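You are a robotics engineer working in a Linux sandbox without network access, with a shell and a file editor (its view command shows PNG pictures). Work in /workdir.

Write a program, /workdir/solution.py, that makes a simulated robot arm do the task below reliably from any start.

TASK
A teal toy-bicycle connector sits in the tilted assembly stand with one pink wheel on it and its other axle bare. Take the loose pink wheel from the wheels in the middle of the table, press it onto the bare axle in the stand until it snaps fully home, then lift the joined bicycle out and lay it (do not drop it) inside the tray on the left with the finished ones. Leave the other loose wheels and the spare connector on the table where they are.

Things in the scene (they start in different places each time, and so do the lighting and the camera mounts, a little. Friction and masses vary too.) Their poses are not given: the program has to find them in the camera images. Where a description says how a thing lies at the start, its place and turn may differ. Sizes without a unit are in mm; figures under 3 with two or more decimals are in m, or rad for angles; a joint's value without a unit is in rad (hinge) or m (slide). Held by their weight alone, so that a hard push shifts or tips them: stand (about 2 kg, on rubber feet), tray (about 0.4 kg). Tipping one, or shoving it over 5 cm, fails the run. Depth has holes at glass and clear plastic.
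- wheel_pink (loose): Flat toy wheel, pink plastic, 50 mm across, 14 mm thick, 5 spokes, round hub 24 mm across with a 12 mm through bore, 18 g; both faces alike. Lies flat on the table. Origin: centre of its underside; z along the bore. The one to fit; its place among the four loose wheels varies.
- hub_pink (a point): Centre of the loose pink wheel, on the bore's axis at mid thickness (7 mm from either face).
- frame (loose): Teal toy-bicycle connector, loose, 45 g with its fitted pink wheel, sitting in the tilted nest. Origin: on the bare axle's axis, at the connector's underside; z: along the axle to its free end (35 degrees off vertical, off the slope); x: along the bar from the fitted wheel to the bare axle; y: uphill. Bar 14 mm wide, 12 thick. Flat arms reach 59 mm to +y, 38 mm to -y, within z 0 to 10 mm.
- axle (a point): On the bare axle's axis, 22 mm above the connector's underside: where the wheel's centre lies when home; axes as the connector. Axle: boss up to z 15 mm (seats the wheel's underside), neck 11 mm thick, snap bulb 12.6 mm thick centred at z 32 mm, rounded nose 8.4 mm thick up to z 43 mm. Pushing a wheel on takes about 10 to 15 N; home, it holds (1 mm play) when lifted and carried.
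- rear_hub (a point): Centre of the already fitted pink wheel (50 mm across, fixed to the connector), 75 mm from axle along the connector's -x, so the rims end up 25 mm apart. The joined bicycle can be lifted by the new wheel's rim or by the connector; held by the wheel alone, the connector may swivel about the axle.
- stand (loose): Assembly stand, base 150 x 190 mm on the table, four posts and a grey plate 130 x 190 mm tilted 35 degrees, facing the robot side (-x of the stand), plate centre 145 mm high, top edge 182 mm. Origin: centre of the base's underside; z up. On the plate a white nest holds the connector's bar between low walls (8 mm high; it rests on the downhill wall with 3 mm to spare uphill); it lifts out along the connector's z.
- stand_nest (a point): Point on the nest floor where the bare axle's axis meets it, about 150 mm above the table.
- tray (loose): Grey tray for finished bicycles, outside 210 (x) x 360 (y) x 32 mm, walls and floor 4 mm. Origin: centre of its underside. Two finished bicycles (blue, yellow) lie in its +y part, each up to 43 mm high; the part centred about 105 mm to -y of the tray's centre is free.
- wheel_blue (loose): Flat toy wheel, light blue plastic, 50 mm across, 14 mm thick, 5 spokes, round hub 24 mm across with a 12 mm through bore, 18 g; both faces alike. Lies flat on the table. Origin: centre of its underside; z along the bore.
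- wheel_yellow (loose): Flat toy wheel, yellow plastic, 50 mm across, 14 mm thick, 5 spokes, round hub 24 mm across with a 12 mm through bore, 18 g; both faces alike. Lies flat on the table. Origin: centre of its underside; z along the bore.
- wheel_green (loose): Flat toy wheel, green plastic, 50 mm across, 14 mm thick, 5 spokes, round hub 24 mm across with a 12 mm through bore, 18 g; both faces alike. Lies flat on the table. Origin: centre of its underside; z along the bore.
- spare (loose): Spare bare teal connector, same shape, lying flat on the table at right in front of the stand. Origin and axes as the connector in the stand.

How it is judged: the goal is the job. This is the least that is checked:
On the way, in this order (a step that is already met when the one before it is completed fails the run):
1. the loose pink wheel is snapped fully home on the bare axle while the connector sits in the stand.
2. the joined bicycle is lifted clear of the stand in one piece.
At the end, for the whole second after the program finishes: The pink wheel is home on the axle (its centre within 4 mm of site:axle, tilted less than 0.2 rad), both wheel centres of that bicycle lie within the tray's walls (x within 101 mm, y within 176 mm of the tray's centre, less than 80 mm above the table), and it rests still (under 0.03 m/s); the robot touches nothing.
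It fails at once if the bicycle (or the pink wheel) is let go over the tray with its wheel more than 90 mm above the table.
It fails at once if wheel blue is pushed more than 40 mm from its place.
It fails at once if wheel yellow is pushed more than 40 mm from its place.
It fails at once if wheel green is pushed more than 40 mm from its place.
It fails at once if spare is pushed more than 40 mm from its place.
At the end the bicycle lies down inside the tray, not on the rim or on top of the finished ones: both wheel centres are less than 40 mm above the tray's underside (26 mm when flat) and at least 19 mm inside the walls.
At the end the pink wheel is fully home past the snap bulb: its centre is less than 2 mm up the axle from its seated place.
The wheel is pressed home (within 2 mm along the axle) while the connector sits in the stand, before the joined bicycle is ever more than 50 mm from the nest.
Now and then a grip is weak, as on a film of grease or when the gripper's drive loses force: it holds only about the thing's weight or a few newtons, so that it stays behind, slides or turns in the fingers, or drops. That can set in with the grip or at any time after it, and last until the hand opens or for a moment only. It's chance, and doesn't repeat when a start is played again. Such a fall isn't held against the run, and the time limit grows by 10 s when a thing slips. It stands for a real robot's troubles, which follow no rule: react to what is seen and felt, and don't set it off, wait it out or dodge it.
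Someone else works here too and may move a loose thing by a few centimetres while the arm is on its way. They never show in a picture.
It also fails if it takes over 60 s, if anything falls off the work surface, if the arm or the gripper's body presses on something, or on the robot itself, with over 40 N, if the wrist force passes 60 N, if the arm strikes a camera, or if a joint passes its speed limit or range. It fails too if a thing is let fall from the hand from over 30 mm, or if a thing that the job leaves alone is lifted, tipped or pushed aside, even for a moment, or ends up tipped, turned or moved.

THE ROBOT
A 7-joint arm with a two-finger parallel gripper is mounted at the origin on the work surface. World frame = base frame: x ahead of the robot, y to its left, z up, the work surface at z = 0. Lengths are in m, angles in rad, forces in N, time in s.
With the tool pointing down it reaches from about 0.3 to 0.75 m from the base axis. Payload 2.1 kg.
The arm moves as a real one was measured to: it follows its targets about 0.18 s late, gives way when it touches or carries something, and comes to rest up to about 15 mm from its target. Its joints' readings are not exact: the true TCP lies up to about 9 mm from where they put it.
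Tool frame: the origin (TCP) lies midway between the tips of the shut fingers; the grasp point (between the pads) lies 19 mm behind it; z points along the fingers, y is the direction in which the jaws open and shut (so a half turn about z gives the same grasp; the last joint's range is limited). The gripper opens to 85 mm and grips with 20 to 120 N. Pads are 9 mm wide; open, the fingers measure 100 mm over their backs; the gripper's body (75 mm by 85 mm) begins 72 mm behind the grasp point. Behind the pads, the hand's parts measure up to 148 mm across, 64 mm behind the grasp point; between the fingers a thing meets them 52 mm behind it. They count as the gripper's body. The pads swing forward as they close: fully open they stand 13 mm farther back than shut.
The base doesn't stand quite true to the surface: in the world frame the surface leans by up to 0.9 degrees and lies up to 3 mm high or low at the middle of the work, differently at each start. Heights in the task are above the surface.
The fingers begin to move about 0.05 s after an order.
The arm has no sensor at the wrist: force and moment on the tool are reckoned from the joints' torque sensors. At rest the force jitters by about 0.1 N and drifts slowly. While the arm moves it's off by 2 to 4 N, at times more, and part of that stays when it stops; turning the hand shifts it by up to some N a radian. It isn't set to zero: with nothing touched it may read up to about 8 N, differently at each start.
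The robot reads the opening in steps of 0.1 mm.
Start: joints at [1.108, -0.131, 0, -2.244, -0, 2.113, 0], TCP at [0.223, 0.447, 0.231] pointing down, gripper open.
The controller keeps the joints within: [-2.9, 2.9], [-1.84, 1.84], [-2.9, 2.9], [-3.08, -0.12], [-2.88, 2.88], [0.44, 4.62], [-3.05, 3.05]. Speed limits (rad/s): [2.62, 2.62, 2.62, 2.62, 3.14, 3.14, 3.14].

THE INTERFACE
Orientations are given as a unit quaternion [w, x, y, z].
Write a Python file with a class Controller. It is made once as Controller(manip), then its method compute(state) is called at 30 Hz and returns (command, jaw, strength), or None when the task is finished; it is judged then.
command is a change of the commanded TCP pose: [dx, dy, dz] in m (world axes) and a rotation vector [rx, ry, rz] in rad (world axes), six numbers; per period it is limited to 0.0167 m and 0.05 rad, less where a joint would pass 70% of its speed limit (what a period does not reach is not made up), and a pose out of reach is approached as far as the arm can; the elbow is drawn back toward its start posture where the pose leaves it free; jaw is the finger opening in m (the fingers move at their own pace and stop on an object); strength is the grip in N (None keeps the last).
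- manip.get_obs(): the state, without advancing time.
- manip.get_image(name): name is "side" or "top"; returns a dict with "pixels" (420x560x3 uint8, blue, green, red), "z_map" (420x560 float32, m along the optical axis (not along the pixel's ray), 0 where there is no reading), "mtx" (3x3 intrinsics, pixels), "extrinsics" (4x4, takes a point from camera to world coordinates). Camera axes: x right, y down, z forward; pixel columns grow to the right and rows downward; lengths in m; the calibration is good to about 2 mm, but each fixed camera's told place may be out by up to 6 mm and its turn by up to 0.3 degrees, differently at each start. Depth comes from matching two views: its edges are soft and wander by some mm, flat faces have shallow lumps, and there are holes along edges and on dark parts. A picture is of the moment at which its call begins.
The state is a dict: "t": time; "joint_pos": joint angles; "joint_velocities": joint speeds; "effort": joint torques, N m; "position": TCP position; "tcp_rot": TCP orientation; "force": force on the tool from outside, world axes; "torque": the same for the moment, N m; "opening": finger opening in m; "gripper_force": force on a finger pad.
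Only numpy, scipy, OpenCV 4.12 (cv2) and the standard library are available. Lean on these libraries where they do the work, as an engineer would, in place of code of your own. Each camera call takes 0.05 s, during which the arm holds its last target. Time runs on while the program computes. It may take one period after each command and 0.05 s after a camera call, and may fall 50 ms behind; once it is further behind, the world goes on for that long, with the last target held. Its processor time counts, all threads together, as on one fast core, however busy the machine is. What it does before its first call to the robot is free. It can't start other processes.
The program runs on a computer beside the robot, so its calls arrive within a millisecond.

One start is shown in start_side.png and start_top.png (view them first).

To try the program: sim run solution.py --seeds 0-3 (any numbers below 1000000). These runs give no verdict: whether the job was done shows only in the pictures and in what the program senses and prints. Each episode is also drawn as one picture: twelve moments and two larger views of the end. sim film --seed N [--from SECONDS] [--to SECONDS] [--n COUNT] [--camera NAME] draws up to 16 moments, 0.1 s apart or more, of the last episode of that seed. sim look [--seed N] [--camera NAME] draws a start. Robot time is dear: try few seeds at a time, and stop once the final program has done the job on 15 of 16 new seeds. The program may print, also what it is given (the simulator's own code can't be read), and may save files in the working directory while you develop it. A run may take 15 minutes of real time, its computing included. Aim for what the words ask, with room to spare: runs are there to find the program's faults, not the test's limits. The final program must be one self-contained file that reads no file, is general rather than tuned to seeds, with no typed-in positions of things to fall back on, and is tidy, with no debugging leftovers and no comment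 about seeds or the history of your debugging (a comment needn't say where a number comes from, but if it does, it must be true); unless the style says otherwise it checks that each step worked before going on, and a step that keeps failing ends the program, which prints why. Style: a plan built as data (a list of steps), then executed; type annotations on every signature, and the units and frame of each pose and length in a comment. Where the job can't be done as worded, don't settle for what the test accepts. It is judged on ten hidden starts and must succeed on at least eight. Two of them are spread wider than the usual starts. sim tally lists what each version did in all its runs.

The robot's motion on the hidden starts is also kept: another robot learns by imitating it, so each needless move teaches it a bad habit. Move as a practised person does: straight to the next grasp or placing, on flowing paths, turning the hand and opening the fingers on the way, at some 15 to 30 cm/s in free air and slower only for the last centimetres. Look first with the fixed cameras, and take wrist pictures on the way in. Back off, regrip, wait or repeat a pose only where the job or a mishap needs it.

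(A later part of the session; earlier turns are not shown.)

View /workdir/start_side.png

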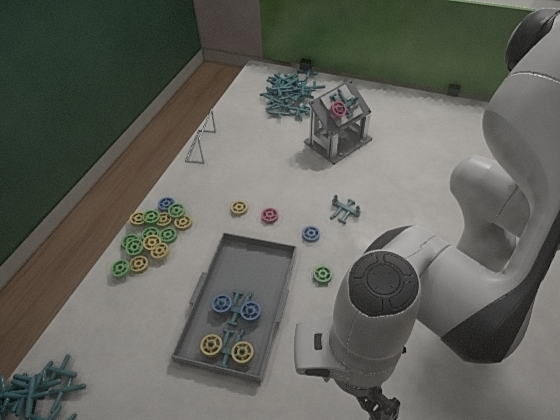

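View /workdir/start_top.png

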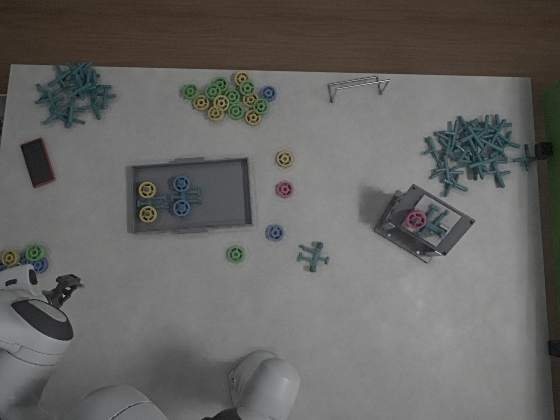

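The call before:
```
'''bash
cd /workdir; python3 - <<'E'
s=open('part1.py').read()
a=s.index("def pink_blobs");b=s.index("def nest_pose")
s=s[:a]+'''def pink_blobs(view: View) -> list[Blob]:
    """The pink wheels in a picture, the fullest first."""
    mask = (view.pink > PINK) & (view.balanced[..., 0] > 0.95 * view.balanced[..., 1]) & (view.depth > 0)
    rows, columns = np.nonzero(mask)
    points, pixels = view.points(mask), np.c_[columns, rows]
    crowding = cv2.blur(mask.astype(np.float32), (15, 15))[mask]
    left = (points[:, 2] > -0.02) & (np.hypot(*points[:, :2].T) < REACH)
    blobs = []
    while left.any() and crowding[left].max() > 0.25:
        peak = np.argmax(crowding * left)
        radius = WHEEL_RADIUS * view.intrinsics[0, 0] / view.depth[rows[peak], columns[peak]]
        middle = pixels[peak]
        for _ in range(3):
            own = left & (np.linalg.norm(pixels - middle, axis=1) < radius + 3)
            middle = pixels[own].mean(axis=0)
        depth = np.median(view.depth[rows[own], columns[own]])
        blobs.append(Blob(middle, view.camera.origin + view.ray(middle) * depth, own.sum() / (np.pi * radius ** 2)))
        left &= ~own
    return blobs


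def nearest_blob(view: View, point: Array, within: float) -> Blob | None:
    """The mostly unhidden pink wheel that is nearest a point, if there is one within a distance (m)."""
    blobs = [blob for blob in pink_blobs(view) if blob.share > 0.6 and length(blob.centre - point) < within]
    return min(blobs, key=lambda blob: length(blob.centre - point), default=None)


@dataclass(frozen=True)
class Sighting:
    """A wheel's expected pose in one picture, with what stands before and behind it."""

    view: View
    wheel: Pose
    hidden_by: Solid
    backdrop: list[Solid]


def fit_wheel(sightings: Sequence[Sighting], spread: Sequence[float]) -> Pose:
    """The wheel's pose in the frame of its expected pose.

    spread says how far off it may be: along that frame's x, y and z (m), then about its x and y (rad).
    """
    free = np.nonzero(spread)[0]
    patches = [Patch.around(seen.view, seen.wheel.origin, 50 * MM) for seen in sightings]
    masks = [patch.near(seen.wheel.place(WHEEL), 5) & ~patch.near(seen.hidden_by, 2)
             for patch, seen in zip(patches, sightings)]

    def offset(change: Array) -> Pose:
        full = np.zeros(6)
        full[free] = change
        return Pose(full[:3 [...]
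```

```text
seed 0: ran (16.7 s, 0.05 s of it while the program computed)
  peaks (forces smoothed over 0.04 s; joint_speed as a share of its limit): {'wrist_N': 24.81, 'joint_speed': 0.68}
  printed:
    pressed 0.017922891314436362 [-0.00227527  0.00718655  0.02182245]
    log 0
seed 0 drawn, picture: /workdir/pics/film_14_0.png
1 run
 0.38 reach          T [ 223.2  449.7  229.9] err [-1.5  3.6 -0. ] [-0.   0.  -0.1] F [ 0.8  2.2 -2.4] bias [ 0.  0.  0.] op 79.0 g 0
 0.52 reach          T [ 230.   442.5  228.4] err [-1.7 10.3 -1.4] [-0.4  0.3 -0.9] F [ 0.2  3.  -3.6] bias [ 0.  0.  0.] op 70.0 g 0
 0.65 reach          T [ 245.   419.3  226.8] err [ 2.5  8.3 -2.6] [-1.1  0.8 -1.3] F [ 1.4  3.6 -2.8] bias [ 0.  0.  0.] op 70.0 g 0
 0.78 reach          T [ 265.   383.8  228.9] err [ 8.4  1.4  0.6] [-1.3  0.9 -1.4] F [ 0.9  4.5 -3. ] bias [ 0.  0.  0.] op 70.0 g 0
 0.92 reach          T [ 280.5  346.1  231.7] err [ 7.8 -4.   5.2] [-0.9  0.8 -1.2] F [ 2.2  1.7 -2.6] bias [ 0.  0.  0.] op 70.0 g 0
 1.05 reach          T [ 289.4  312.4  228.5] err [ 0.3 -4.3  5. ] [-0.4  0.6 -0.8] F [ 1.3  2.6 -2.1] bias [ 0.  0.  0.] op 70.0 g 0
 1.18 reach          T [ 301.1  280.6  218.9] err [-4.6 -2.6 -0.6] [-0.1  0.4 -0.4] F [ 0.3  3.3 -2.2] bias [ 0.  0.  0.] op 70.0 g 0
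 1.32 reach          T [ 319.8  246.8  209.5] err [-2.4 -2.9 -4.7] [-0.1  0.4 -0.2] F [-0.4  3.  -2.3] bias [ 0.  0.  0.] op 70.0 g 0
 1.45 reach          T [ 340.   212.5  204.4] err [ 1.5 -4.1 -2.7] [-0.2  0.4 -0.2] F [ 1.5  2.5 -2.2] bias [ 0.  0.  0.] op 70.0 g 0
 1.58 reach          T [ 356.2  180.1  199.8] err [ 1.5 -3.8  1.8] [-0.1  0.3 -0.1] F [ 0.9  2.7 -1. ] bias [ 0.  0.  0.] op 70.0 g 0
 1.72 reach          T [ 368.8  149.4  189.4] err [-1.7 -2.4  3. ] [ 0.1 -0.   0.2] F [ 0.5  2.6 -1.7] bias [ 0.  0.  0.] op 70.0 g 0
 1.85 reach          T [ 380.1  118.8  174.4] err [-5.7 -2.3  3. ] [ 0.5 -0.5  0.5] F [ 1.3  1.3 -0.9] bias [ 0.  0.  0.] op 70.0 g 0
 2.03 reach          T [ 394.5   89.   148.5] err [-11.    4.6   2.7] [ 2.1 -0.8  0.6] F [ 0.5  1.9 -2.9] bias [ 1.6  1.8  2. ] op 70.0 g 0
 2.17 reach          T [ 404.2   73.6  126.2] err [-10.2   9.7   3.5] [ 2.7 -0.5  0.7] F [-0.2  3.  -1.9] bias [ 1.6  1.8  2. ] op 70.0 g 0
 2.35 reach          T [ 422.4   50.3   90.4] err [-2.2  5.6  1.5] [ 1.8  0.   0.6] F [ 0.6  1.1 -2.6] bias [ 2.5  2.9  2.8] op 70.0 g 0
 2.48 reach          T [ 430.6   36.3   69.4] err [ 2.9 -2.4  1.6] [ 0.1 -0.   0.6] F [ 0.9  0.8 -2.4] bias [ 2.5  3.7  3.3] op 70.0 g 0
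 4.23 carry          T [ 430.5   34.8    7.3] err [ 3.2  1.7  0.3] [ 0.2 -0.6  0.3] F [ 0.3  2.7 -1.6] bias [ 2.5  4.2  2.7] op 46.3 g 82
 4.37 carry          T [ 429.3   35.7    7.4] err [ 2.   2.7 -1.5] [ 0.4 -0.4  0.5] F [-0.   2.2 -3.1] bias [ 2.5  4.2  2.7] op 46.3 g 82
 4.50 carry          T [ 429.6   37.9   14.1] err [ 2.3  5.3 -3.5] [ 1.1 -0.4  0.4] F [ 0.3  1.9 -3.1] bias [ 2.5  4.2  2.7] op 46.3 g 82
 4.63 carry          T [ 432.5   38.1   35. ] err [ 5.3  7.1 -0.9] [ 2.  -0.8  0.5] F [-0.9  2.5 -3.3] bias [ 2.5  4.2  2.7] op 46.3 g 82
 4.77 carry          T [ 435.7   29.2   66.2] err [ 8.7  2.4  4.5] [ 1.9 -1.2  1.2] F [ 0.9  1.4 -2. ] bias [ 2.5  4.2  2.7] op 46.3 g 82
 4.90 carry          T [ 433.    17.3   92.2] err [ 6.3 -2.1  2.2] [ 1.2 -0.5  1.4] F [ 1.   1.1 -1.9] bias [ 2.5  4.2  2.7] op 46.3 g 82
 5.03 carry          T [ 422.2    9.4  108.7] err [-4.1  0.9 -9.2] [ 0.3  1.7  2.3] F [ 0.6  1.3 -2.3] bias [ 2.5  4.2  2.7] op 46.3 g 82
 5.17 carry          T [418.8  -0.2 129. ] err [ -6.9   5.6 -15.2] [-0.7  3.2  2.7] F [-0.8  1.8 -2.2] bias [ 2.5  4.2  2.7] op 46.3 g 82
 5.30 carry          T [427.1 -23.3 163. ] err [ 2.2  0.1 -5.1] [-0.6  2.4  1.4] F [ 3.   3.3 -3.1] bias [ 2.5  4.2  2.7] op 46.3 g 82
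 5.43 carry          T [429.7 -51.9 196.5] err [ 5.4 -7.9  7.3] [-0.1  1.3  0.8] F [ 1.4 -0.5 -0.3] bias [ 2.5  4.2  2.7] op 46.3 g 82
 5.57 carry          T [422.4 -69.6 208.8] err [-2.  -2.2  1.4] [-0.2  3.   3.5] F [ 1.4  0.9 -1.9] bias [ 2.5  4.2  2.7] op 46.3 g 82
 5.70 carry          T [420.6 -80.6 216.4] err [-4.4 12.4 -5.8] [ 0.1  4.3  5.7] F [ 2.1  1.9 -4. ] bias [ 2.5  4.2  2.7] op 46.3 g 82
 5.83 carry          T [ 425.8 -104.1  237.2] err [-0.1 16.2  4.2] [ 1.2  2.   4.8] F [ 2.4  4.3 -2.7] bias [ 2.5  4.2  2.7] op 46.3 g 82
 5.97 carry          T [ 426.3 -145.5  255.4] err [-1.6  3.1 16. ] [ 1.2 -0.5  2.3] F [ 2.2  0.6  0.3] bias [ 2.5  4.2  2.7] op 46.3 g 82
 6.10 carry          T [ 423.1 -179.1  250.5] err [-8.1 -3.5  9.7] [ 0.3 -1.   0.4] F [ 1.6  2.1 -1.5] bias [ 2.5  4.2  2.7] op 46.3 g 82
 6.23 carry          C [ -8.5 -29.8 114. ] err [  3.2 -15.9  -2.6] [-1.   0.3 -0.3] F [-2.2 -1.  -3.3] bias [-4.6  0.3  3.1] op 46.3 g 82
 6.37 carry          C [ -5.9 -21.4  91.8] err [ -1.3 -16.2 -10.6] [-1.8 -0.3 -0.1] F [-4.1 -1.2 -2.9] bias [-4.6  0.3  3.1] op 46.3 g 82
11.60 tray           C [-2.9  9.8 20.3] err [-4.7  6.5 18.7] [ 1.   0.7 -0.2] F [ 2.2 -2.9 15.1] bias [-4.9  1.4  8. ] op 46.3 g 83
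11.73 tray           C [-2.7  9.5 20.5] err [-2.   3.8  3.3] [ 0.4 -0.4  0.5] F [-2.3  0.8  6.4] bias [-4.9  1.4  8. ] op 46.3 g 83
11.87 tray           C [-2.6  8.  21.3] err [ -0.4   1.1 -13.1] [-0.4 -1.   0.8] F [-2.5 -0.7 -3.4] bias [-4.9  1.4  8. ] op 46.3 g 82
12.00 tray           C [-5.3  5.8 33.8] err [ -1.8  -0.5 -22. ] [-1.2 -0.4  0.9] F [-2.1  0.1 -5.6] bias [-4.9  1.4  8. ] op 46.3 g 82
12.13 tray           C [-11.8  -1.2  63.8] err [ -4.8  -4.6 -16.1] [-0.9  0.4  0.8] F [-3.  -0.3 -2.9] bias [-4.9  1.4  8. ] op 46.3 g 82
12.27 tray           C [-14.   -8.1  94.2] err [ 0.  -5.  -9.2] [ 1.4 -0.  -0.3] F [-1.9 -3.3 -1.2] bias [-4.9  1.4  8. ] op 46.3 g 82
12.40 tray           C [-16.3 -12.7 115.9] err [ 8.3  0.3 -8.8] [ 5.1 -1.  -1.3] F [-1.2 -2.  -1.3] bias [-4.9  1.4  8. ] op 46.3 g 82
12.53 tray           T [ 434.6 -180.9  246.9] err [ -4.7 -17.9  -5.8] [-6.7 -5.6 -1.8] F [ 2.3  1.4 -3.5] bias [ 1.5  5.8  7.3] op 46.3 g 82
12.67 tray           T [ 432.6 -151.1  258.5] err [ -4.7 -12.8   1. ] [-6.7 -7.2 -0.3] F [ 1.   1.2 -3.4] bias [ 1.5  5.8  7.3] op 46.3 g 82
12.80 tray           T [ 433.9 -117.6  268.4] err [-2.5 -4.3  8.6] [-3.  -6.8 -1.4] F [ 2.4  2.9 -1.7] bias [ 1.5  5.8  7.3] op 46.3 g 82
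12.93 tray           T [438.3 -90.8 267.6] err [ 2.  -2.9  7.7] [ 1.7 -3.7 -5.6] F [ 1.6 -0.2  0.3] bias [ 1.5  5.8  7.3] op 46.3 g 82
13.07 tray           T [442.1 -67.7 253.5] err [ 5.3 -5.3 -4.7] [ 3.6 -0.3 -6.2] F [ 3.4  0.4 -0.2] bias [ 1.5  5.8  7.3] op 46.3 g 82
13.20 tray           T [443.4 -39.4 239.1] err [  6.   -2.5 -15.7] [ 4.4  1.8 -4. ] F [ 2.2 -0.6 -2.4] bias [ 1.5  5.8  7.3] op 46.3 g 82
13.33 tray           T [444.1  -8.1 238.1] err [  6.2   3.2 -11.8] [ 4.1  2.6 -1.5] F [-0.8  0.5 -2.9] bias [ 1.5  5.8  7.3] op 46.3 g 82
13.47 tray           T [ 445.5   18.2  249.1] err [ 7.   4.   5.6] [ 2.9  2.1  0.2] F [-0.4  1.9 -1.2] bias [ 1.5  5.8  7.3] op 46.3 g 82
13.60 tray           T [ 445.9   37.9  251.8] err [ 7.  -1.4 16.3] [ 0.9  0.5  0.4] F [ 1.7  0.8  0.8] bias [ 1.5  5.8  7.3] op 46.3 g 82
13.73 tray           T [ 440.7   56.7  233.2] err [ 1.1 -7.2  7.3] [-1.1 -0.3  0.2] F [ 2.4  0.7 -1.3] bias [ 1.5  5.8  7.3] op 46.3 g 82
13.87 tray           T [ 434.2   83.8  207.7] err [-6.2 -3.5 -6.5] [-1.2  0.1  0. ] F [-0.5  2.6 -1.7] bias [ 1.5  5.8  7.3] op 46.3 g 82
14.00 tray           T [ 432.4  111.7  193.3] err [-9.   2.3 -7.1] [-0.7  0.4  0. ] F [ 0.1  3.2 -2.1] bias [ 1.5  5.8  7.3] op 46.3 g 82
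14.13 tray           T [ 437.   131.6  186.1] err [-5.3  1.9  2. ] [-0.6  0.1 -0.1] F [ 0.1  2.3 -1.4] bias [ 1.5  5.8  7.3] op 46.3 g 82
14.27 tray           T [ 445.   146.9  174.4] err [ 2.  -0.6  9.4] [-0.5 -0.6 -0.6] F [-0.   1.4 -0.3] bias [ 1.5  5.8  7.3] op 46.3 g 82
14.40 tray           T [ 450.5  162.8  151.4] err [ 6.9  1.7  7.3] [-0.1 -0.5 -1.4] F [ 2.3  0.2 -0. ] bias [ 1.5  5.8  7.3] op 46.3 g 82
14.53 tray           T [ 446.   175.7  120.1] err [ 1.8  6.1 -4.3] [ 0.3  0.3 -1.2] F [ 1.   2.1 -1.4] bias [ 1.5  5.8  7.3] op 46.3 g 82
14.67 tray           T [ 438.2  176.6   95.6] err [ -6.4   2.8 -12.8] [ 0.5  1.5 -0.6] F [ 1.2  3.  -4. ] bias [ 1.5  5.8  7.3] op 46.3 g 82
14.80 tray           T [ 439.2  168.9   87.8] err [-5.6 -6.5 -9.6] [ 0.3  1.6 -0.6] F [ 1.1  1.3 -3.3] bias [ 1.5  5.8  7.3] op 46.3 g 82
14.93 tray           T [ 443.5  167.8   89.1] err [-1.2 -8.2 -2.9] [-0.1  1.  -0.7] F [ 1.7  0.5 -2.9] bias [ 1.5  5.8  7.3] op 46.3 g 82
15.07 tray           T [ 445.3  178.2   92.8] err [ 0.7  2.2  2.4] [ 0.1  0.5 -0.2] F [ 0.6  1.  -1.5] bias [ 1.5  5.8  7.3] op 46.3 g 82
15.20 tray           T [ 446.9  185.9   94.5] err [ 2.3  9.9  4.5] [ 0.3 -0.   0.4] F [-0.4  1.7 -0.8] bias [ 1.5  5.8  7.3] op 46.3 g 82
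 2.63 grasp          T [ 432.2   31.8   51.8] err [ 3.1 -3.5  2.1] [-1.  -0.1  0.7] F [ 1.4  1.6 -1.2] bias [ 2.5  3.7  3.3] op 70.0 g 0
 2.67 grasp          T [ 432.1   31.7   48.7] err [ 3.  -3.2  2. ] [-1.2 -0.1  0.7] F [ 1.5  1.8 -1. ] bias [ 2.5  3.7  3.3] op 70.0 g 0
 2.70 grasp          T [ 432.    31.5   45.6] err [ 2.9 -3.1  1.5] [-1.3 -0.1  0.7] F [ 0.8  1.5 -2.3] bias [ 2.5  3.7  3.3] op 70.0 g 0
 2.73 grasp          T [ 431.7   31.2   42.7] err [ 2.9 -3.   1. ] [-1.5 -0.   0.7] F [ 0.7  1.5 -2.5] bias [ 2.5  3.7  3.3] op 70.0 g 0
 2.77 grasp          T [ 431.2   31.7   40.5] err [ 2.8 -3.1  0.7] [-1.6  0.   0.7] F [ 0.8  2.  -2.1] bias [ 2.2  4.5  3.5] op 70.0 g 0
 2.85 grasp          T [ 430.4   30.7   35.5] err [ 2.6 -3.5  0.6] [-1.9  0.1  0.6] F [ 0.4  1.1 -1.7] bias [ 2.2  4.5  3.5] op 70.0 g 0
 2.88 grasp          T [ 430.1   30.2   34.1] err [ 2.4 -3.7  0.5] [-1.9  0.2  0.6] F [ 0.6  1.4 -1.6] bias [ 2.2  4.5  3.5] op 70.0 g 0
 2.92 grasp          T [ 429.8   29.8   32.8] err [ 2.1 -4.   0.8] [-2.   0.2  0.6] F [ 0.9  1.8 -1.2] bias [ 2.2  4.5  3.5] op 70.0 g 0
 2.95 grasp          T [ 429.5   29.3   31.5] err [ 2.  -4.3  1.1] [-2.   0.2  0.5] F [ 1.3  1.9 -0.4] bias [ 2.2  4.5  3.5] op 70.0 g 0
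 2.98 grasp          T [ 429.3   28.9   30.1] err [ 1.8 -4.6  1.2] [-2.   0.2  0.5] F [ 1.2  2.  -0.9] bias [ 2.2  4.5  3.5] op 70.0 g 0
 3.02 grasp          T [ 429.1   28.6   28.5] err [ 1.7 -4.8  1.3] [-2.   0.2  0.4] F [ 1.1  1.7 -1.3] bias [ 2.2  4.5  3.5] op 70.0 g 0
 3.05 grasp          T [ 429.2   28.2   25.9] err [ 1.4 -4.7  1.2] [-1.9  0.2  0.4] F [ 2.2  1.9 -1.5] bias [ 2.6  4.   2.5] op 70.0 g 0
 3.13 grasp          T [ 428.4   29.2   21.7] err [ 0.8 -3.7  0.8] [-1.5  0.1  0.3] F [ 2.   1.  -2.1] bias [ 2.6  4.   2.5] op 70.0 g 0
 3.17 grasp          T [ 428.    30.1   20.2] err [ 0.4 -2.8  0.3] [-1.3  0.1  0.2] F [ 2.1  1.  -2.4] bias [ 2.6  4.   2.5] op 70.0 g 0
 3.20 grasp          T [ 427.6   31.1   18.9] err [ 0.1 -1.9  0.2] [-1.1  0.1  0.2] F [ 1.5  0.9 -1.8] bias [ 2.6  4.   2.5] op 70.0 g 0
 3.23 grasp          T [ 427.3   32.1   17.6] err [-0.2 -0.9  0.1] [-0.9  0.1  0.2] F [ 1.7  0.9 -1.1] bias [ 2.6  4.   2.5] op 70.0 g 0
 3.27 grasp          T [ 427.1   33.    16.3] err [-0.4 -0.  -0. ] [-0.7  0.1  0.1] F [ 1.4  1.1 -0.6] bias [ 2.6  4.   2.5] op 70.0 g 0
 3.30 grasp          T [ 426.9   33.8   14.9] err [-0.5  0.8 -0.1] [-0.5  0.1  0.1] F [ 1.1  1.3 -1.1] bias [ 2.6  4.   2.5] op 70.0 g 0
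 3.33 grasp          T [ 426.7   34.5   13.6] err [-0.7  1.5 -0.2] [-0.3  0.1  0.1] F [ 1.1  1.5 -0.9] bias [ 2.6  4.   2.5] op 70.0 g 0
 3.37 grasp          T [ 426.5   35.1   12.3] err [-0.9  2.  -0.3] [-0.2  0.   0.1] F [ 0.6  0.7 -0.9] bias [ 2.6  4.   2.5] op 70.0 g 0
 3.40 grasp          T [ 426.2   35.4   11. ] err [-1.2  2.3 -0.4] [-0.1  0.   0.1] F [ 0.3  1.3 -0.6] bias [ 2.6  4.   2.5] op 70.0 g 0
 3.43 grasp          T [ 425.9   35.5    9.8] err [-1.5  2.5 -0.5] [ 0.  0.  0.] F [ 0.1  1.3 -1.2] bias [ 2.6  4.   2.5] op 70.0 g 0
 3.47 grasp          T [ 425.5   35.5    8.5] err [-1.8  2.4 -0.7] [ 0.1  0.   0. ] F [-0.4  2.1 -0.3] bias [ 2.6  4.   2.5] op 70.0 g 0
 3.50 grasp          T [ 425.2   35.3    7.3] err [-2.2  2.2 -0.8] [ 0.2  0.  -0. ] F [-0.5  2.3 -0.4] bias [ 2.6  4.   2.5] op 70.0 g 0
 3.53 grasp          T [ 424.8   35.     6. ] err [-2.5  1.9 -1. ] [ 0.2  0.1 -0. ] F [-0.4  2.6 -0.7] bias [ 2.6  4.   2.5] op 70.0 g 0
 3.57 grasp          T [ 424.5   34.6    4.8] err [-2.9  1.5 -1.1] [ 0.2  0.1 -0.1] F [-0.7  2.2 -0.6] bias [ 2.6  4.   2.5] op 70.0 g 0
 3.60 grasp          T [ 424.1   34.2    3.6] err [-3.2  1.1 -1.3] [ 0.2  0.1 -0.1] F [-0.6  2.1 -1.1] bias [ 2.6  4.   2.5] op 70.0 g 0
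 3.63 grasp          T [ 423.8   33.8    2.5] err [-3.5  0.8 -1.4] [ 0.2  0.1 -0.1] F [-0.4  1.5 -1.5] bias [ 2.6  4.   2.5] op 70.0 g 0
 3.67 grasp          T [ 423.7   33.7    1.6] err [ 0.  0.  0.] [ 0.2  0.1 -0.1] F [-1.3  3.3  6.3] bias [ 2.5  4.2  2.7] op 70.0 g 5
 3.70 grasp          T [ 424.4   33.9    1.2] err [ 0.6  0.2 -0.5] [ 0.2 -0.1 -0.1] F [-11.4  -2.7  17.6] bias [ 2.5  4.2  2.7] op 70.0 g 10
 3.73 grasp          T [ 424.4   33.8    1.1] err [ 0.3  0.2 -1.2] [ 0.1 -0.1 -0. ] F [-13.9  -2.6  24.2] bias [ 2.5  4.2  2.7] op 70.0 g 13
 3.77 grasp          T [ 424.5   33.8    1.3] err [-0.1  0.3 -1.8] [ 0.1 -0.1 -0. ] F [-14.2  -2.8  18.5] bias [ 2.5  4.2  2.7] op 70.0 g 10
 3.80 grasp          T [ 424.4   33.8    1.4] err [-0.8  0.3 -2.4] [ 0.1 -0.1  0. ] F [-10.9  -1.7  12.5] bias [ 2.5  4.2  2.7] op 70.0 g 7
 3.83 grasp          T [ 424.3   33.8    1.5] err [-1.4  0.4 -3.1] [ 0.2 -0.   0. ] F [-8.8 -1.1  9.5] bias [ 2.5  4.2  2.7] op 70.0 g 6
 3.87 grasp          T [ 424.3   33.8    1.6] err [-1.9  0.5 -3.6] [ 0.2 -0.   0. ] F [-7.8 -0.8  7.4] bias [ 2.5  4.2  2.7] op 70.0 g 5
 3.90 grasp          T [ 424.4   33.8    1.7] err [-2.1  0.6 -4. ] [ 0.2 -0.1  0. ] F [-4.9 -4.2 11.1] bias [ 2.5  4.2  2.7] op 68.7 g 7
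 3.93 grasp          T [ 426.5   32.6    2.7] err [-0.2 -0.6 -3.4] [ 0.1 -0.3 -0.1] F [-6.6 -2.4 11.4] bias [ 2.5  4.2  2.7] op 64.1 g 7
 3.97 grasp          T [ 428.5   31.5    3.8] err [ 1.6 -1.7 -2.6] [ 0.  -0.5 -0.2] F [-3.9 -1.8  6.8] bias [ 2.5  4.2  2.7] op 59.1 g 4
 4.00 grasp          T [ 430.4   30.6    4.9] err [ 3.4 -2.5 -1.7] [-0.  -0.7 -0.3] F [-2.3  0.9  3.5] bias [ 2.5  4.2  2.7] op 54.1 g 2
 4.03 grasp          T [ 431.5   30.6    5.6] err [ 4.4 -2.5 -1.1] [-0.  -0.8 -0.3] F [-6.7 -1.7 12.8] bias [ 2.5  4.2  2.7] op 49.4 g 25
 4.07 grasp          T [ 431.9   31.     6.5] err [ 4.8 -2.1 -0.3] [ 0.  -0.9 -0.2] F [-2.1  1.1  1.7] bias [ 2.5  4.2  2.7] op 46.3 g 83
 4.10 grasp          T [ 431.9   31.8    6.8] err [ 4.8 -1.3 -0. ] [ 0.  -0.9 -0.1] F [-1.   2.9 -2. ] bias [ 2.5  4.2  2.7] op 46.3 g 82
 4.13 grasp          T [ 431.6   32.7    7. ] err [ 4.4 -0.4  0.1] [ 0.1 -0.8  0. ] F [-0.1  2.2 -1.6] bias [ 2.5  4.2  2.7] op 46.3 g 82
 4.17 grasp          T [ 431.2   33.5    7.2] err [ 4.   0.5  0.3] [ 0.2 -0.8  0.2] F [-0.4  3.1 -1.7] bias [ 2.5  4.2  2.7] op 46.3 g 82
 6.50 line           C [-2.2  0.4 81.7] err [-0.8  1.8 -9. ] [-1.2 -0.7  0.2] F [-2.3  0.7 -1.9] bias [-4.6  0.3  3.1] op 46.3 g 82
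 6.53 line           C [-1.5  6.6 82.1] err [ 0.1  6.3 -7.7] [-0.9 -0.8  0.2] F [-2.3  1.1 -2.6] bias [-5.2  1.5  4.4] op 46.3 g 82
 6.67 line           C [  0.   14.3  82.1] err [ 0.6 13.9 -0.9] [-0.3 -0.8  0.1] F [-3.2 -1.2 -1.3] bias [-5.2  1.5  4.4] op 46.3 g 82
< truncated lines 116-142 >
...  0.5] F [-4.7  0.3 -2.6] bias [-4.9  1.3  4.1] op 46.3 g 82
 7.70 line           C [-0.3  3.4 57.2] err [-0.3  3.4  0.6] [ 0.2 -0.3  0.5] F [-4.5 -0.  -2.7] bias [-4.9  1.3  4.1] op 46.3 g 82
 7.73 line           C [  0.7   2.4  55.8] err [ 0.7  2.3 -0.6] [ 0.1 -0.3  0.4] F [-4.5 -0.5 -2.9] bias [-4.9  1.3  4.1] op 46.3 g 82
 7.77 line           C [  1.4   1.4  54.5] err [ 1.5  1.3 -1.6] [ 0.  -0.3  0.4] F [-4.7 -0.1 -3. ] bias [-4.9  1.3  4.1] op 46.3 g 82
 7.80 line           C [  1.9   0.4  53.4] err [ 1.9  0.4 -2.5] [-0.  -0.3  0.4] F [-4.5 -0.3 -2.8] bias [-4.9  1.3  4.1] op 46.3 g 82
 7.83 line           C [ 2.  -0.5 52.6] err [ 2.1 -0.5 -3.1] [-0.1 -0.3  0.4] F [-4.2  0.1 -2.6] bias [-4.9  1.3  4.1] op 46.3 g 82
 7.87 line           C [ 1.9 -1.2 52. ] err [ 1.9 -1.3 -3.5] [-0.2 -0.3  0.4] F [-4.4  0.3 -2.6] bias [-4.9  1.3  4.1] op 46.3 g 82
 7.90 line           C [ 1.5 -1.8 51.7] err [ 1.5 -1.8 -3.7] [-0.2 -0.2  0.4] F [-4.4  0.2 -2.6] bias [-4.9  1.3  4.1] op 46.3 g 82
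 7.93 line           C [ 0.9 -2.1 51.6] err [ 0.9 -2.1 -3.6] [-0.2 -0.2  0.5] F [-4.5  0.  -3. ] bias [-4.9  1.3  4.1] op 46.3 g 82
 7.97 line           C [ 0.3 -2.2 51.8] err [ 0.3 -2.3 -3.4] [-0.2 -0.2  0.5] F [-4.   0.7 -2.2] bias [-4.9  1.3  4.1] op 46.3 g 82
 8.00 line           C [-0.3 -2.3 51.9] err [-0.3 -2.4 -3.1] [-0.2 -0.1  0.6] F [-3.9  0.1 -2.5] bias [-4.9  1.3  4.1] op 46.3 g 82
 8.03 line           C [-0.9 -2.4 52.1] err [-0.9 -2.5 -2.8] [-0.2 -0.1  0.6] F [-4.2  0.5 -2.4] bias [-4.9  1.3  4.1] op 46.3 g 82
 8.07 line           C [-1.2 -2.5 52.2] err [-1.2 -2.6 -2.6] [-0.2 -0.1  0.6] F [-4.4  0.3 -2.3] bias [-4.9  1.3  4.1] op 46.3 g 82
 8.10 line           C [-1.3 -2.5 52.2] err [-1.3 -2.6 -2.5] [-0.2 -0.1  0.7] F [-4.7  0.2 -2.4] bias [-4.9  1.3  4.1] op 46.3 g 82
 8.13 line           C [-1.2 -2.4 52.2] err [-1.2 -2.5 -2.4] [-0.1 -0.1  0.6] F [-4.5  0.3 -2.4] bias [-4.9  1.3  4.1] op 46.3 g 82
 8.17 line           C [-0.9 -2.2 52.2] err [-0.9 -2.3 -2.4] [-0.1 -0.1  0.6] F [-4.4  0.2 -2.4] bias [-4.9  1.3  4.1] op 46.3 g 82
 8.20 line           C [-0.4 -2.  52.2] err [-0.4 -2.1 -2.3] [-0.1 -0.1  0.6] F [-4.3  0.4 -2.3] bias [-4.9  1.3  4.1] op 46.3 g 82
 8.23 line           C [ 0.1 -1.7 52.2] err [ 0.1 -1.8 -2.3] [-0.1 -0.1  0.5] F [-3.9  0.5 -2.1] bias [-4.9  1.3  4.1] op 46.3 g 82
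 8.27 line           C [ 0.7 -1.4 52.2] err [ 0.7 -1.4 -2.3] [-0.1 -0.2  0.4] F [-3.8  0.2 -2.1] bias [-4.9  1.3  4.1] op 46.3 g 82
 8.30 line           C [ 1.2 -1.1 52.2] err [ 1.2 -1.1 -2.2] [-0.  -0.2  0.4] F [-3.7  0.3 -1.8] bias [-4.9  1.3  4.1] op 46.3 g 82
 8.33 line           C [ 1.5 -0.8 52.2] err [ 1.6 -0.8 -2.1] [-0.  -0.2  0.3] F [-3.3  0.7 -1.7] bias [-4.9  1.3  4.1] op 46.3 g 82
 8.37 line           C [ 1.7 -0.5 52.4] err [ 1.7 -0.5 -1.9] [ 0.  -0.2  0.3] F [-3.3  0.6 -2. ] bias [-4.9  1.3  4.1] op 46.3 g 82
 8.40 line           C [ 1.7 -0.2 52.6] err [ 1.7 -0.3 -1.7] [ 0.  -0.2  0.3] F [-3.2  0.2 -1.6] bias [-4.9  1.3  4.1] op 46.3 g 82
 8.43 line           C [  1.4   0.   52.9] err [ 1.5  0.  -1.3] [ 0.1 -0.2  0.3] F [-3.   0.4 -1.7] bias [-4.9  1.3  4.1] op 46.3 g 82
 8.47 line           C [  1.    0.2  53.3] err [ 1.1  0.2 -0.9] [ 0.1 -0.1  0.3] F [-3.2  0.5 -1.8] bias [-4.9  1.3  4.1] op 46.3 g 82
 8.50 press          C [  0.5   0.4  53.7] err [ 0.5  0.4 -0.5] [ 0.2 -0.1  0.4] F [-3.6  0.5 -1.8] bias [-4.9  1.3  4.1] op 46.3 g 82
 8.53 press          C [-0.   0.6 54.1] err [-0.   0.5 -0.1] [ 0.2 -0.   0.4] F [-3.7  0.3 -1.9] bias [-4.9  1.3  4.1] op 46.3 g 82
 8.57 press          C [-0.5  0.6 54.4] err [-0.5  0.6  0.4] [ 0.2 -0.   0.5] F [-3.5  0.3 -1.6] bias [-4.9  1.3  4.1] op 46.3 g 82
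 8.60 press          C [-0.9  0.6 54.5] err [-0.9  0.6  0.8] [ 0.3  0.   0.5] F [-3.4  0.5 -1.9] bias [-4.9  1.3  4.1] op 46.3 g 82
 8.63 press          C [-1.1  0.6 54.6] err [-1.1  0.6  1.3] [ 0.3  0.   0.5] F [-3.2 -0.  -2.3] bias [-4.9  1.3  4.1] op 46.3 g 82
 8.67 press          C [-1.2  0.6 54.6] err [-1.2  0.6  1.9] [ 0.3  0.   0.5] F [-3.2  0.3 -1.9] bias [-4.9  1.3  4.1] op 46.3 g 82
 8.70 press          C [-1.   0.7 54.6] err [-1.   0.7  2.5] [ 0.3  0.   0.5] F [-3.2  0.2 -1.9] bias [-4.9  1.3  4.1] op 46.3 g 82
 8.73 press          C [-0.7  0.9 54.5] err [-0.8  0.9  3.3] [ 0.3  0.   0.4] F [-3.5  0.3 -2. ] bias [-4.9  1.3  4.1] op 46.3 g 82
 8.77 press          C [-0.3  1.1 54.5] err [-0.4  1.1  4.1] [ 0.3 -0.   0.4] F [-3.5  0.3 -2.2] bias [-4.9  1.3  4.1] op 46.3 g 82
 8.80 press          C [  0.1   1.4  54.5] err [ 0.1  1.4  4.9] [ 0.3 -0.   0.3] F [-3.5  0.1 -2.1] bias [-4.9  1.3  4.1] op 46.3 g 82
 8.83 press          C [  0.5   1.8  54.4] err [ 0.5  1.8  5.8] [ 0.3 -0.1  0.2] F [-3.4 -0.  -1.8] bias [-4.9  1.3  4.1] op 46.3 g 82
 8.87 press          C [  0.9   2.1  54.4] err [ 0.9  2.1  6.7] [ 0.3 -0.1  0.1] F [-3.5  0.1 -1.6] bias [-4.9  1.3  4.1] op 46.3 g 82
 8.90 press          C [  1.1   2.3  54.2] err [ 1.1  2.3  7.5] [ 0.3 -0.1  0. ] F [-3.3  0.  -1.7] bias [-4.9  1.3  4.1] op 46.3 g 82
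 8.93 press          C [  1.2   2.3  54. ] err [ 1.3  2.4  8.2] [ 0.3 -0.1 -0.1] F [-3.2  0.1 -1.4] bias [-4.9  1.3  4.1] op 46.3 g 82
 8.97 press          C [  1.2   2.2  53.6] err [ 1.2  2.2  8.8] [ 0.3 -0.1 -0.2] F [-2.8  0.4 -1.5] bias [-4.9  1.3  4.1] op 46.3 g 82
 9.00 press          C [  1.    1.9  53.1] err [ 1.   1.9  9.3] [ 0.2 -0.1 -0.3] F [-2.6  0.6 -1.2] bias [-4.9  1.3  4.1] op 46.3 g 82
 9.03 press          C [  0.7   1.4  52.5] err [ 0.7  1.4  9.7] [ 0.2 -0.  -0.3] F [-2.2  0.7 -1.6] bias [-4.9  1.3  4.1] op 46.3 g 82
 9.07 press          C [  0.3   0.7  51.8] err [  0.3   0.8  10. ] [ 0.1  0.  -0.4] F [-1.7  0.6 -1.5] bias [-4.9  1.3  4.1] op 46.3 g 82
 9.10 press          C [-0.2 -0.1 51. ] err [-0.2 -0.  10.3] [-0.   0.1 -0.5] F [-1.9  0.3 -1.7] bias [-4.9  1.3  4.1] op 46.3 g 82
 9.13 press          C [-0.6 -0.9 50.2] err [-0.6 -0.9 10.4] [-0.1  0.1 -0.5] F [-2.   0.4 -1.4] bias [-4.9  1.3  4.1] op 46.3 g 82
 9.17 press          C [-0.9 -1.9 49.4] err [-1.  -1.9 10.6] [-0.2  0.1 -0.5] F [-2.5  0.5 -1.4] bias [-4.9  1.3  4.1] op 46.3 g 82
 9.20 press          C [-1.2 -2.9 48.5] err [-1.2 -2.9 10.7] [-0.3  0.2 -0.6] F [-2.3  1.  -1.3] bias [-4.9  1.3  4.1] op 46.3 g 82
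 9.23 press          C [-1.2 -3.6 47.9] err [-1.3 -3.6 11.1] [-0.4  0.2 -0.6] F [-1.7  1.7  0.4] bias [-4.9  1.3  4.1] op 46.3 g 82
 9.27 press          C [-1.1 -3.4 47.6] err [-1.2 -3.4 11.8] [-0.3  0.3 -0.7] F [-2.3  1.6  0.3] bias [-4.9  1.3  4.1] op 46.3 g 82
 9.30 press          C [-0.8 -3.2 47.1] err [-0.9 -3.2 12.4] [-0.3  0.3 -0.7] F [-2.4  1.4 -0.4] bias [-4.9  1.3  4.1] op 46.3 g 82
 9.33 press          C [-0.3 -2.9 46.4] err [-0.4 -2.9 12.7] [-0.3  0.3 -0.8] F [-2.8  1.  -0.5] bias [-4.9  1.3  4.1] op 46.3 g 82
 9.37 press          C [ 0.4 -2.6 45.6] err [ 0.3 -2.6 12.8] [-0.3  0.2 -0.8] F [-3.5  0.7 -1.1] bias [-4.9  1.3  4.1] op 46.3 g 82
 9.40 press          C [ 0.9 -2.2 44.6] err [ 0.8 -2.2 12.9] [-0.4  0.2 -0.8] F [-2.8  0.4 -1.3] bias [-4.9  1.3  4.1] op 46.3 g 82
 9.43 press          C [ 1.4 -1.8 43.7] err [ 1.2 -1.8 12.9] [-0.4  0.1 -0.8] F [-2.3  0.1 -0.7] bias [-4.9  1.3  4.1] op 46.3 g 82
 9.47 press          C [ 1.5 -1.2 42.9] err [ 1.3 -1.2 13.1] [-0.4  0.1 -0.8] F [-2.6  0.6 -1. ] bias [-4.9  1.3  4.1] op 46.3 g 82
 9.50 press          C [ 1.3 -0.6 42.2] err [ 1.2 -0.7 13.4] [-0.3  0.1 -0.8] F [-2.9  0.4 -1.7] bias [-4.9  1.3  4.1] op 46.3 g 82
 9.53 press          C [ 1.1 -0.3 41.4] err [ 0.9 -0.4 13.7] [-0.3  0.1 -0.7] F [-2.9  0.8 -1.8] bias [-4.9  1.3  4.1] op 46.3 g 82
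 9.57 press          C [ 0.8 -0.2 40.6] err [ 0.6 -0.3 13.9] [-0.4  0.1 -0.7] F [-1.9  0.6 -0.8] bias [-4.9  1.3  4.1] op 46.3 g 82
 9.60 press          C [ 0.5 -0.1 39.9] err [ 0.4 -0.2 14.1] [-0.4  0.1 -0.6] F [-1.2  0.2  1.1] bias [-4.9  1.3  4.1] op 46.3 g 82
 9.63 press          C [ 0.3 -0.  39.4] err [ 0.1 -0.1 14.7] [-0.4  0.2 -0.6] F [-1.1 -0.   1.7] bias [-4.9  1.3  4.1] op 46.3 g 82
 9.67 press          C [  0.    0.   39.1] err [-0.2 -0.1 15.3] [-0.3  0.3 -0.6] F [-0.3  0.2  2.7] bias [-4.9  1.3  4.1] op 46.3 g 82
 9.70 press          C [-0.2  0.  38.8] err [-0.4 -0.  16. ] [-0.3  0.3 -0.6] F [-0.7  0.4  1.7] bias [-4.9  1.3  4.1] op 46.3 g 82
 9.73 press          C [-0.3  0.  38.4] err [-0.5 -0.  16.6] [-0.2  0.4 -0.6] F [-0.8  0.5  1.5] bias [-4.9  1.3  4.1] op 46.3 g 82
 9.77 press          C [-0.3  0.  37.8] err [-0.6 -0.1 17.1] [-0.2  0.4 -0.6] F [-0.5  0.4  1.9] bias [-4.9  1.3  4.1] op 46.3 g 82
 9.80 press          C [-0.2 -0.  37.2] err [-0.6 -0.1 17.5] [-0.2  0.4 -0.6] F [-1.1  0.9  1.5] bias [-4.9  1.3  4.1] op 46.3 g 82
 9.83 press          C [-0.2 -0.  36.4] err [-0.7 -0.1 17.7] [-0.1  0.4 -0.5] F [-1.6  1.2  1.2] bias [-4.9  1.3  4.1] op 46.3 g 82
 9.87 press          C [-0.2 -0.  35.6] err [-0.8 -0.1 17.8] [-0.1  0.3 -0.5] F [-1.4  0.9  1.4] bias [-4.9  1.3  4.1] op 46.3 g 82
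 9.90 press          C [-0.2 -0.  34.6] err [-0.9 -0.1 17.9] [-0.1  0.3 -0.5] F [-1.1  1.3  2. ] bias [-4.9  1.3  4.1] op 46.3 g 82
 9.93 press          C [-0.2 -0.  33.7] err [-0.9 -0.1 17.9] [-0.1  0.2 -0.4] F [-0.9  1.5  2.2] bias [-4.9  1.3  4.1] op 46.3 g 82
 9.97 press          C [-0.2 -0.  32.7] err [-1.  -0.1 17.9] [-0.1  0.2 -0.3] F [-0.5  1.6  1.9] bias [-4.9  1.3  4.1] op 46.3 g 82
10.00 press          C [-0.2 -0.1 31.7] err [-1.1 -0.2 18. ] [-0.1  0.1 -0.3] F [-0.5  1.5  1.7] bias [-4.9  1.3  4.1] op 46.3 g 82
10.03 press          C [-0.2 -0.1 30.8] err [-1.1 -0.2 18. ] [-0.1  0.1 -0.3] F [-0.6  0.6  1.8] bias [-4.9  1.3  4.1] op 46.3 g 82
10.07 press          C [-0.2 -0.1 29.8] err [-1.2 -0.2 18. ] [-0.1  0.1 -0.2] F [-1.1  0.9  2. ] bias [-4.9  1.3  4.1] op 46.3 g 82
10.10 press          C [-0.1 -0.1 28.9] err [-1.3 -0.3 18.1] [-0.1  0.1 -0.2] F [-1.7  1.   2.5] bias [-4.9  1.3  4.1] op 46.3 g 82
10.13 press          C [-0.1 -0.1 27.9] err [-1.4 -0.3 18.1] [-0.1  0.1 -0.1] F [-2.4  0.9  2.2] bias [-4.9  1.3  4.1] op 46.3 g 82
10.17 press          C [-0.1 -0.1 26.9] err [-1.4 -0.4 18.1] [-0.1  0.  -0.1] F [-2.7  1.1  1.3] bias [-4.9  1.3  4.1] op 46.3 g 82
10.20 press          C [ 0.  -0.2 25.7] err [-1.4 -0.5 17.9] [-0.2 -0.  -0.1] F [-2.2  0.8 -0.8] bias [-4.9  1.3  4.1] op 46.3 g 82
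10.23 press          C [ 0.3 -0.5 24.2] err [-1.1 -0.8 17.4] [-0.2 -0.1 -0. ] F [-2.3  1.4 -1.5] bias [-4.9  1.3  4.1] op 46.3 g 82
10.27 press          C [ 0.6 -0.6 22.6] err [-0.8 -1.  16.8] [-0.3 -0.2  0. ] F [-2.2  1.9 -1.6] bias [-4.9  1.3  4.1] op 46.3 g 82
10.30 press          C [ 0.3 -0.1 22.1] err [-1.2 -0.4 17.4] [-0.1 -0.1  0. ] F [-1.3  0.9  5.3] bias [-4.9  1.3  4.1] op 46.3 g 82
10.33 press          C [-0.2  0.4 22.2] err [-1.8  0.  18.4] [ 0.   0.1 -0. ] F [-0.8  0.4  5.2] bias [-4.9  1.3  4.1] op 46.3 g 82
10.37 press          C [-0.4  0.6 22.1] err [-2.1  0.2 19.4] [ 0.1  0.2 -0. ] F [-0.3  0.2  6.2] bias [-4.9  1.3  4.1] op 46.3 g 82
10.40 press          C [-0.5  0.7 22.1] err [-2.2  0.3 20.4] [ 0.2  0.3 -0. ] F [-0.4 -0.5  7.1] bias [-4.9  1.3  4.1] op 46.3 g 83
10.43 press          C [-0.6  0.8 22.1] err [-2.4  0.4 21.3] [ 0.3  0.4 -0. ] F [-0.2 -0.7  7.8] bias [-4.9  1.3  4.1] op 46.3 g 83
10.47 press          C [-0.7  0.9 22. ] err [-2.5  0.5 22.3] [ 0.4  0.4 -0. ] F [-0.4 -1.   8.6] bias [-4.9  1.3  4.1] op 46.3 g 83
10.50 press          C [-0.7  1.  22. ] err [-2.7  0.6 23.3] [ 0.5  0.5 -0. ] F [-0.2 -1.2  9.4] bias [-4.9  1.3  4.1] op 46.3 g 83
10.53 press          C [-0.8  1.  22. ] err [-2.8  0.7 24.3] [ 0.5  0.5 -0. ] F [ 0.  -1.4 10. ] bias [-4.9  1.3  4.1] op 46.3 g 83
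10.57 press          C [-0.9  1.1 22. ] err [-3.   0.8 25.3] [ 0.6  0.6 -0. ] F [ 0.2 -1.4 10.6] bias [-4.9  1.3  4.1] op 46.3 g 83
10.60 press          C [-0.9  1.2 22. ] err [-3.2  0.9 26.2] [ 0.6  0.6 -0. ] F [ 0.1 -1.4 11.3] bias [-4.9  1.3  4.1] op 46.3 g 83
10.63 press          C [-1.   1.3 21.9] err [-3.4  1.1 27.2] [ 0.6  0.6 -0. ] F [ 0.2 -1.4 11.8] bias [-4.9  1.3  4.1] op 46.3 g 83
10.67 press          C [-1.   1.4 21.9] err [-3.6  1.2 28.2] [ 0.6  0.6 -0.1] F [ 0.2 -1.4 12.2] bias [-4.9  1.3  4.1] op 46.3 g 83
10.70 press          C [-1.1  1.5 21.9] err [-3.8  1.4 29.2] [ 0.6  0.6 -0.1] F [ 0.1 -1.5 12.6] bias [-4.9  1.3  4.1] op 46.3 g 83
10.73 press          C [-1.2  1.6 21.9] err [-4.   1.5 30.1] [ 0.6  0.6 -0.1] F [ 0.4 -1.7 13.4] bias [-4.9  1.3  4.1] op 46.3 g 83
10.77 press          C [-1.2  1.7 21.8] err [-4.2  1.7 31.1] [ 0.7  0.6 -0.1] F [ 0.6 -1.8 14.2] bias [-4.9  1.3  4.1] op 46.3 g 83
10.80 press          C [-1.3  1.7 21.8] err [-4.4  1.8 32.1] [ 0.7  0.6 -0.1] F [ 0.6 -1.8 14.7] bias [-4.9  1.3  4.1] op 46.3 g 83
10.83 press          C [-1.3  1.8 21.8] err [-4.6  2.  33.1] [ 0.7  0.6 -0.1] F [ 0.7 -1.9 15.5] bias [-4.9  1.3  4.1] op 46.3 g 83
10.87 press          C [-1.3  1.9 21.8] err [-4.8  2.1 34.1] [ 0.7  0.6 -0.1] F [ 0.9 -2.1 16.4] bias [-4.9  1.3  4.1] op 46.3 g 83
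10.90 press          C [-1.4  2.  21.8] err [-5.1  2.3 35. ] [ 0.7  0.6 -0.1] F [ 0.9 -2.3 17. ] bias [-4.9  1.3  4.1] op 46.3 g 83
10.93 press          C [-1.4  2.  21.7] err [-5.3  2.5 36. ] [ 0.7  0.6 -0.1] F [ 1.  -2.5 17.3] bias [-4.9  1.3  4.1] op 46.3 g 83
10.97 press          C [-1.4  2.1 21.7] err [-5.5  2.6 37. ] [ 0.7  0.6 -0.1] F [ 0.5 -2.2 16.6] bias [-4.9  1.3  4.1] op 46.3 g 83
11.00 press          C [-1.5  2.3 21.5] err [-5.7  2.9 37.8] [ 0.7  0.6 -0.1] F [ 0.5 -2.3 17. ] bias [-4.9  1.3  4.1] op 46.3 g 83
11.03 press          C [-1.5  2.5 21.3] err [-6.   3.3 38.6] [ 0.7  0.7 -0.1] F [ 0.6 -2.2 17.2] bias [-4.9  1.3  4.1] op 46.3 g 83
11.07 press          C [-1.6  2.9 21.1] err [-6.2  3.7 39.4] [ 0.8  0.7 -0.2] F [ 0.6 -2.2 17.4] bias [-4.9  1.3  4.1] op 46.3 g 83
11.10 press          C [-1.6  3.2 20.8] err [-6.5  4.2 40.1] [ 0.8  0.7 -0.2] F [ 0.9 -2.1 17.5] bias [-4.9  1.3  4.1] op 46.3 g 83
11.13 press          C [-1.7  3.7 20.5] err [-6.8  4.7 40.8] [ 0.8  0.7 -0.2] F [ 1.1 -2.1 17.9] bias [-4.9  1.3  4.1] op 46.3 g 83
11.17 press          C [-1.8  4.1 20.1] err [-7.1  5.3 41.4] [ 0.8  0.7 -0.2] F [ 1.1 -2.3 17.9] bias [-4.9  1.3  4.1] op 46.3 g 84
11.20 press          C [-1.9  4.6 19.8] err [-7.4  5.9 42.1] [ 0.9  0.7 -0.2] F [ 1.  -2.4 18.2] bias [-4.9  1.3  4.1] op 46.3 g 84
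11.23 press          C [-1.9  5.1 19.4] err [-7.7  6.5 42.7] [ 0.9  0.7 -0.2] F [ 1.1 -2.4 18.4] bias [-4.9  1.3  4.1] op 46.3 g 84
11.27 press          C [-2.   5.6 19. ] err [-8.   7.2 43.3] [ 0.9  0.7 -0.2] F [ 1.5 -2.5 18.9] bias [-4.9  1.3  4.1] op 46.3 g 84
11.30 press          C [-2.1  6.1 18.7] err [-8.3  7.8 43.9] [ 0.9  0.7 -0.3] F [ 1.6 -2.5 19.1] bias [-4.9  1.3  4.1] op 46.3 g 84
11.33 press          C [-2.2  6.6 18.3] err [-8.6  8.4 44.6] [ 0.9  0.7 -0.3] F [ 1.6 -2.6 19.1] bias [-4.9  1.3  4.1] op 46.3 g 84
11.37 press          C [-2.3  7.2 21.8] err [ 0.  0.  0.] [ 1.   0.7 -0.3] F [ 1.7 -2.6 19.7] bias [-4.9  1.4  8. ] op 46.3 g 84
11.50 press          C [-2.6  9.  20.5] err [-3.8  5.2 15.9] [ 1.   0.8 -0.3] F [ 1.2 -2.6 19.9] bias [-4.9  1.4  8. ] op 46.3 g 84
```

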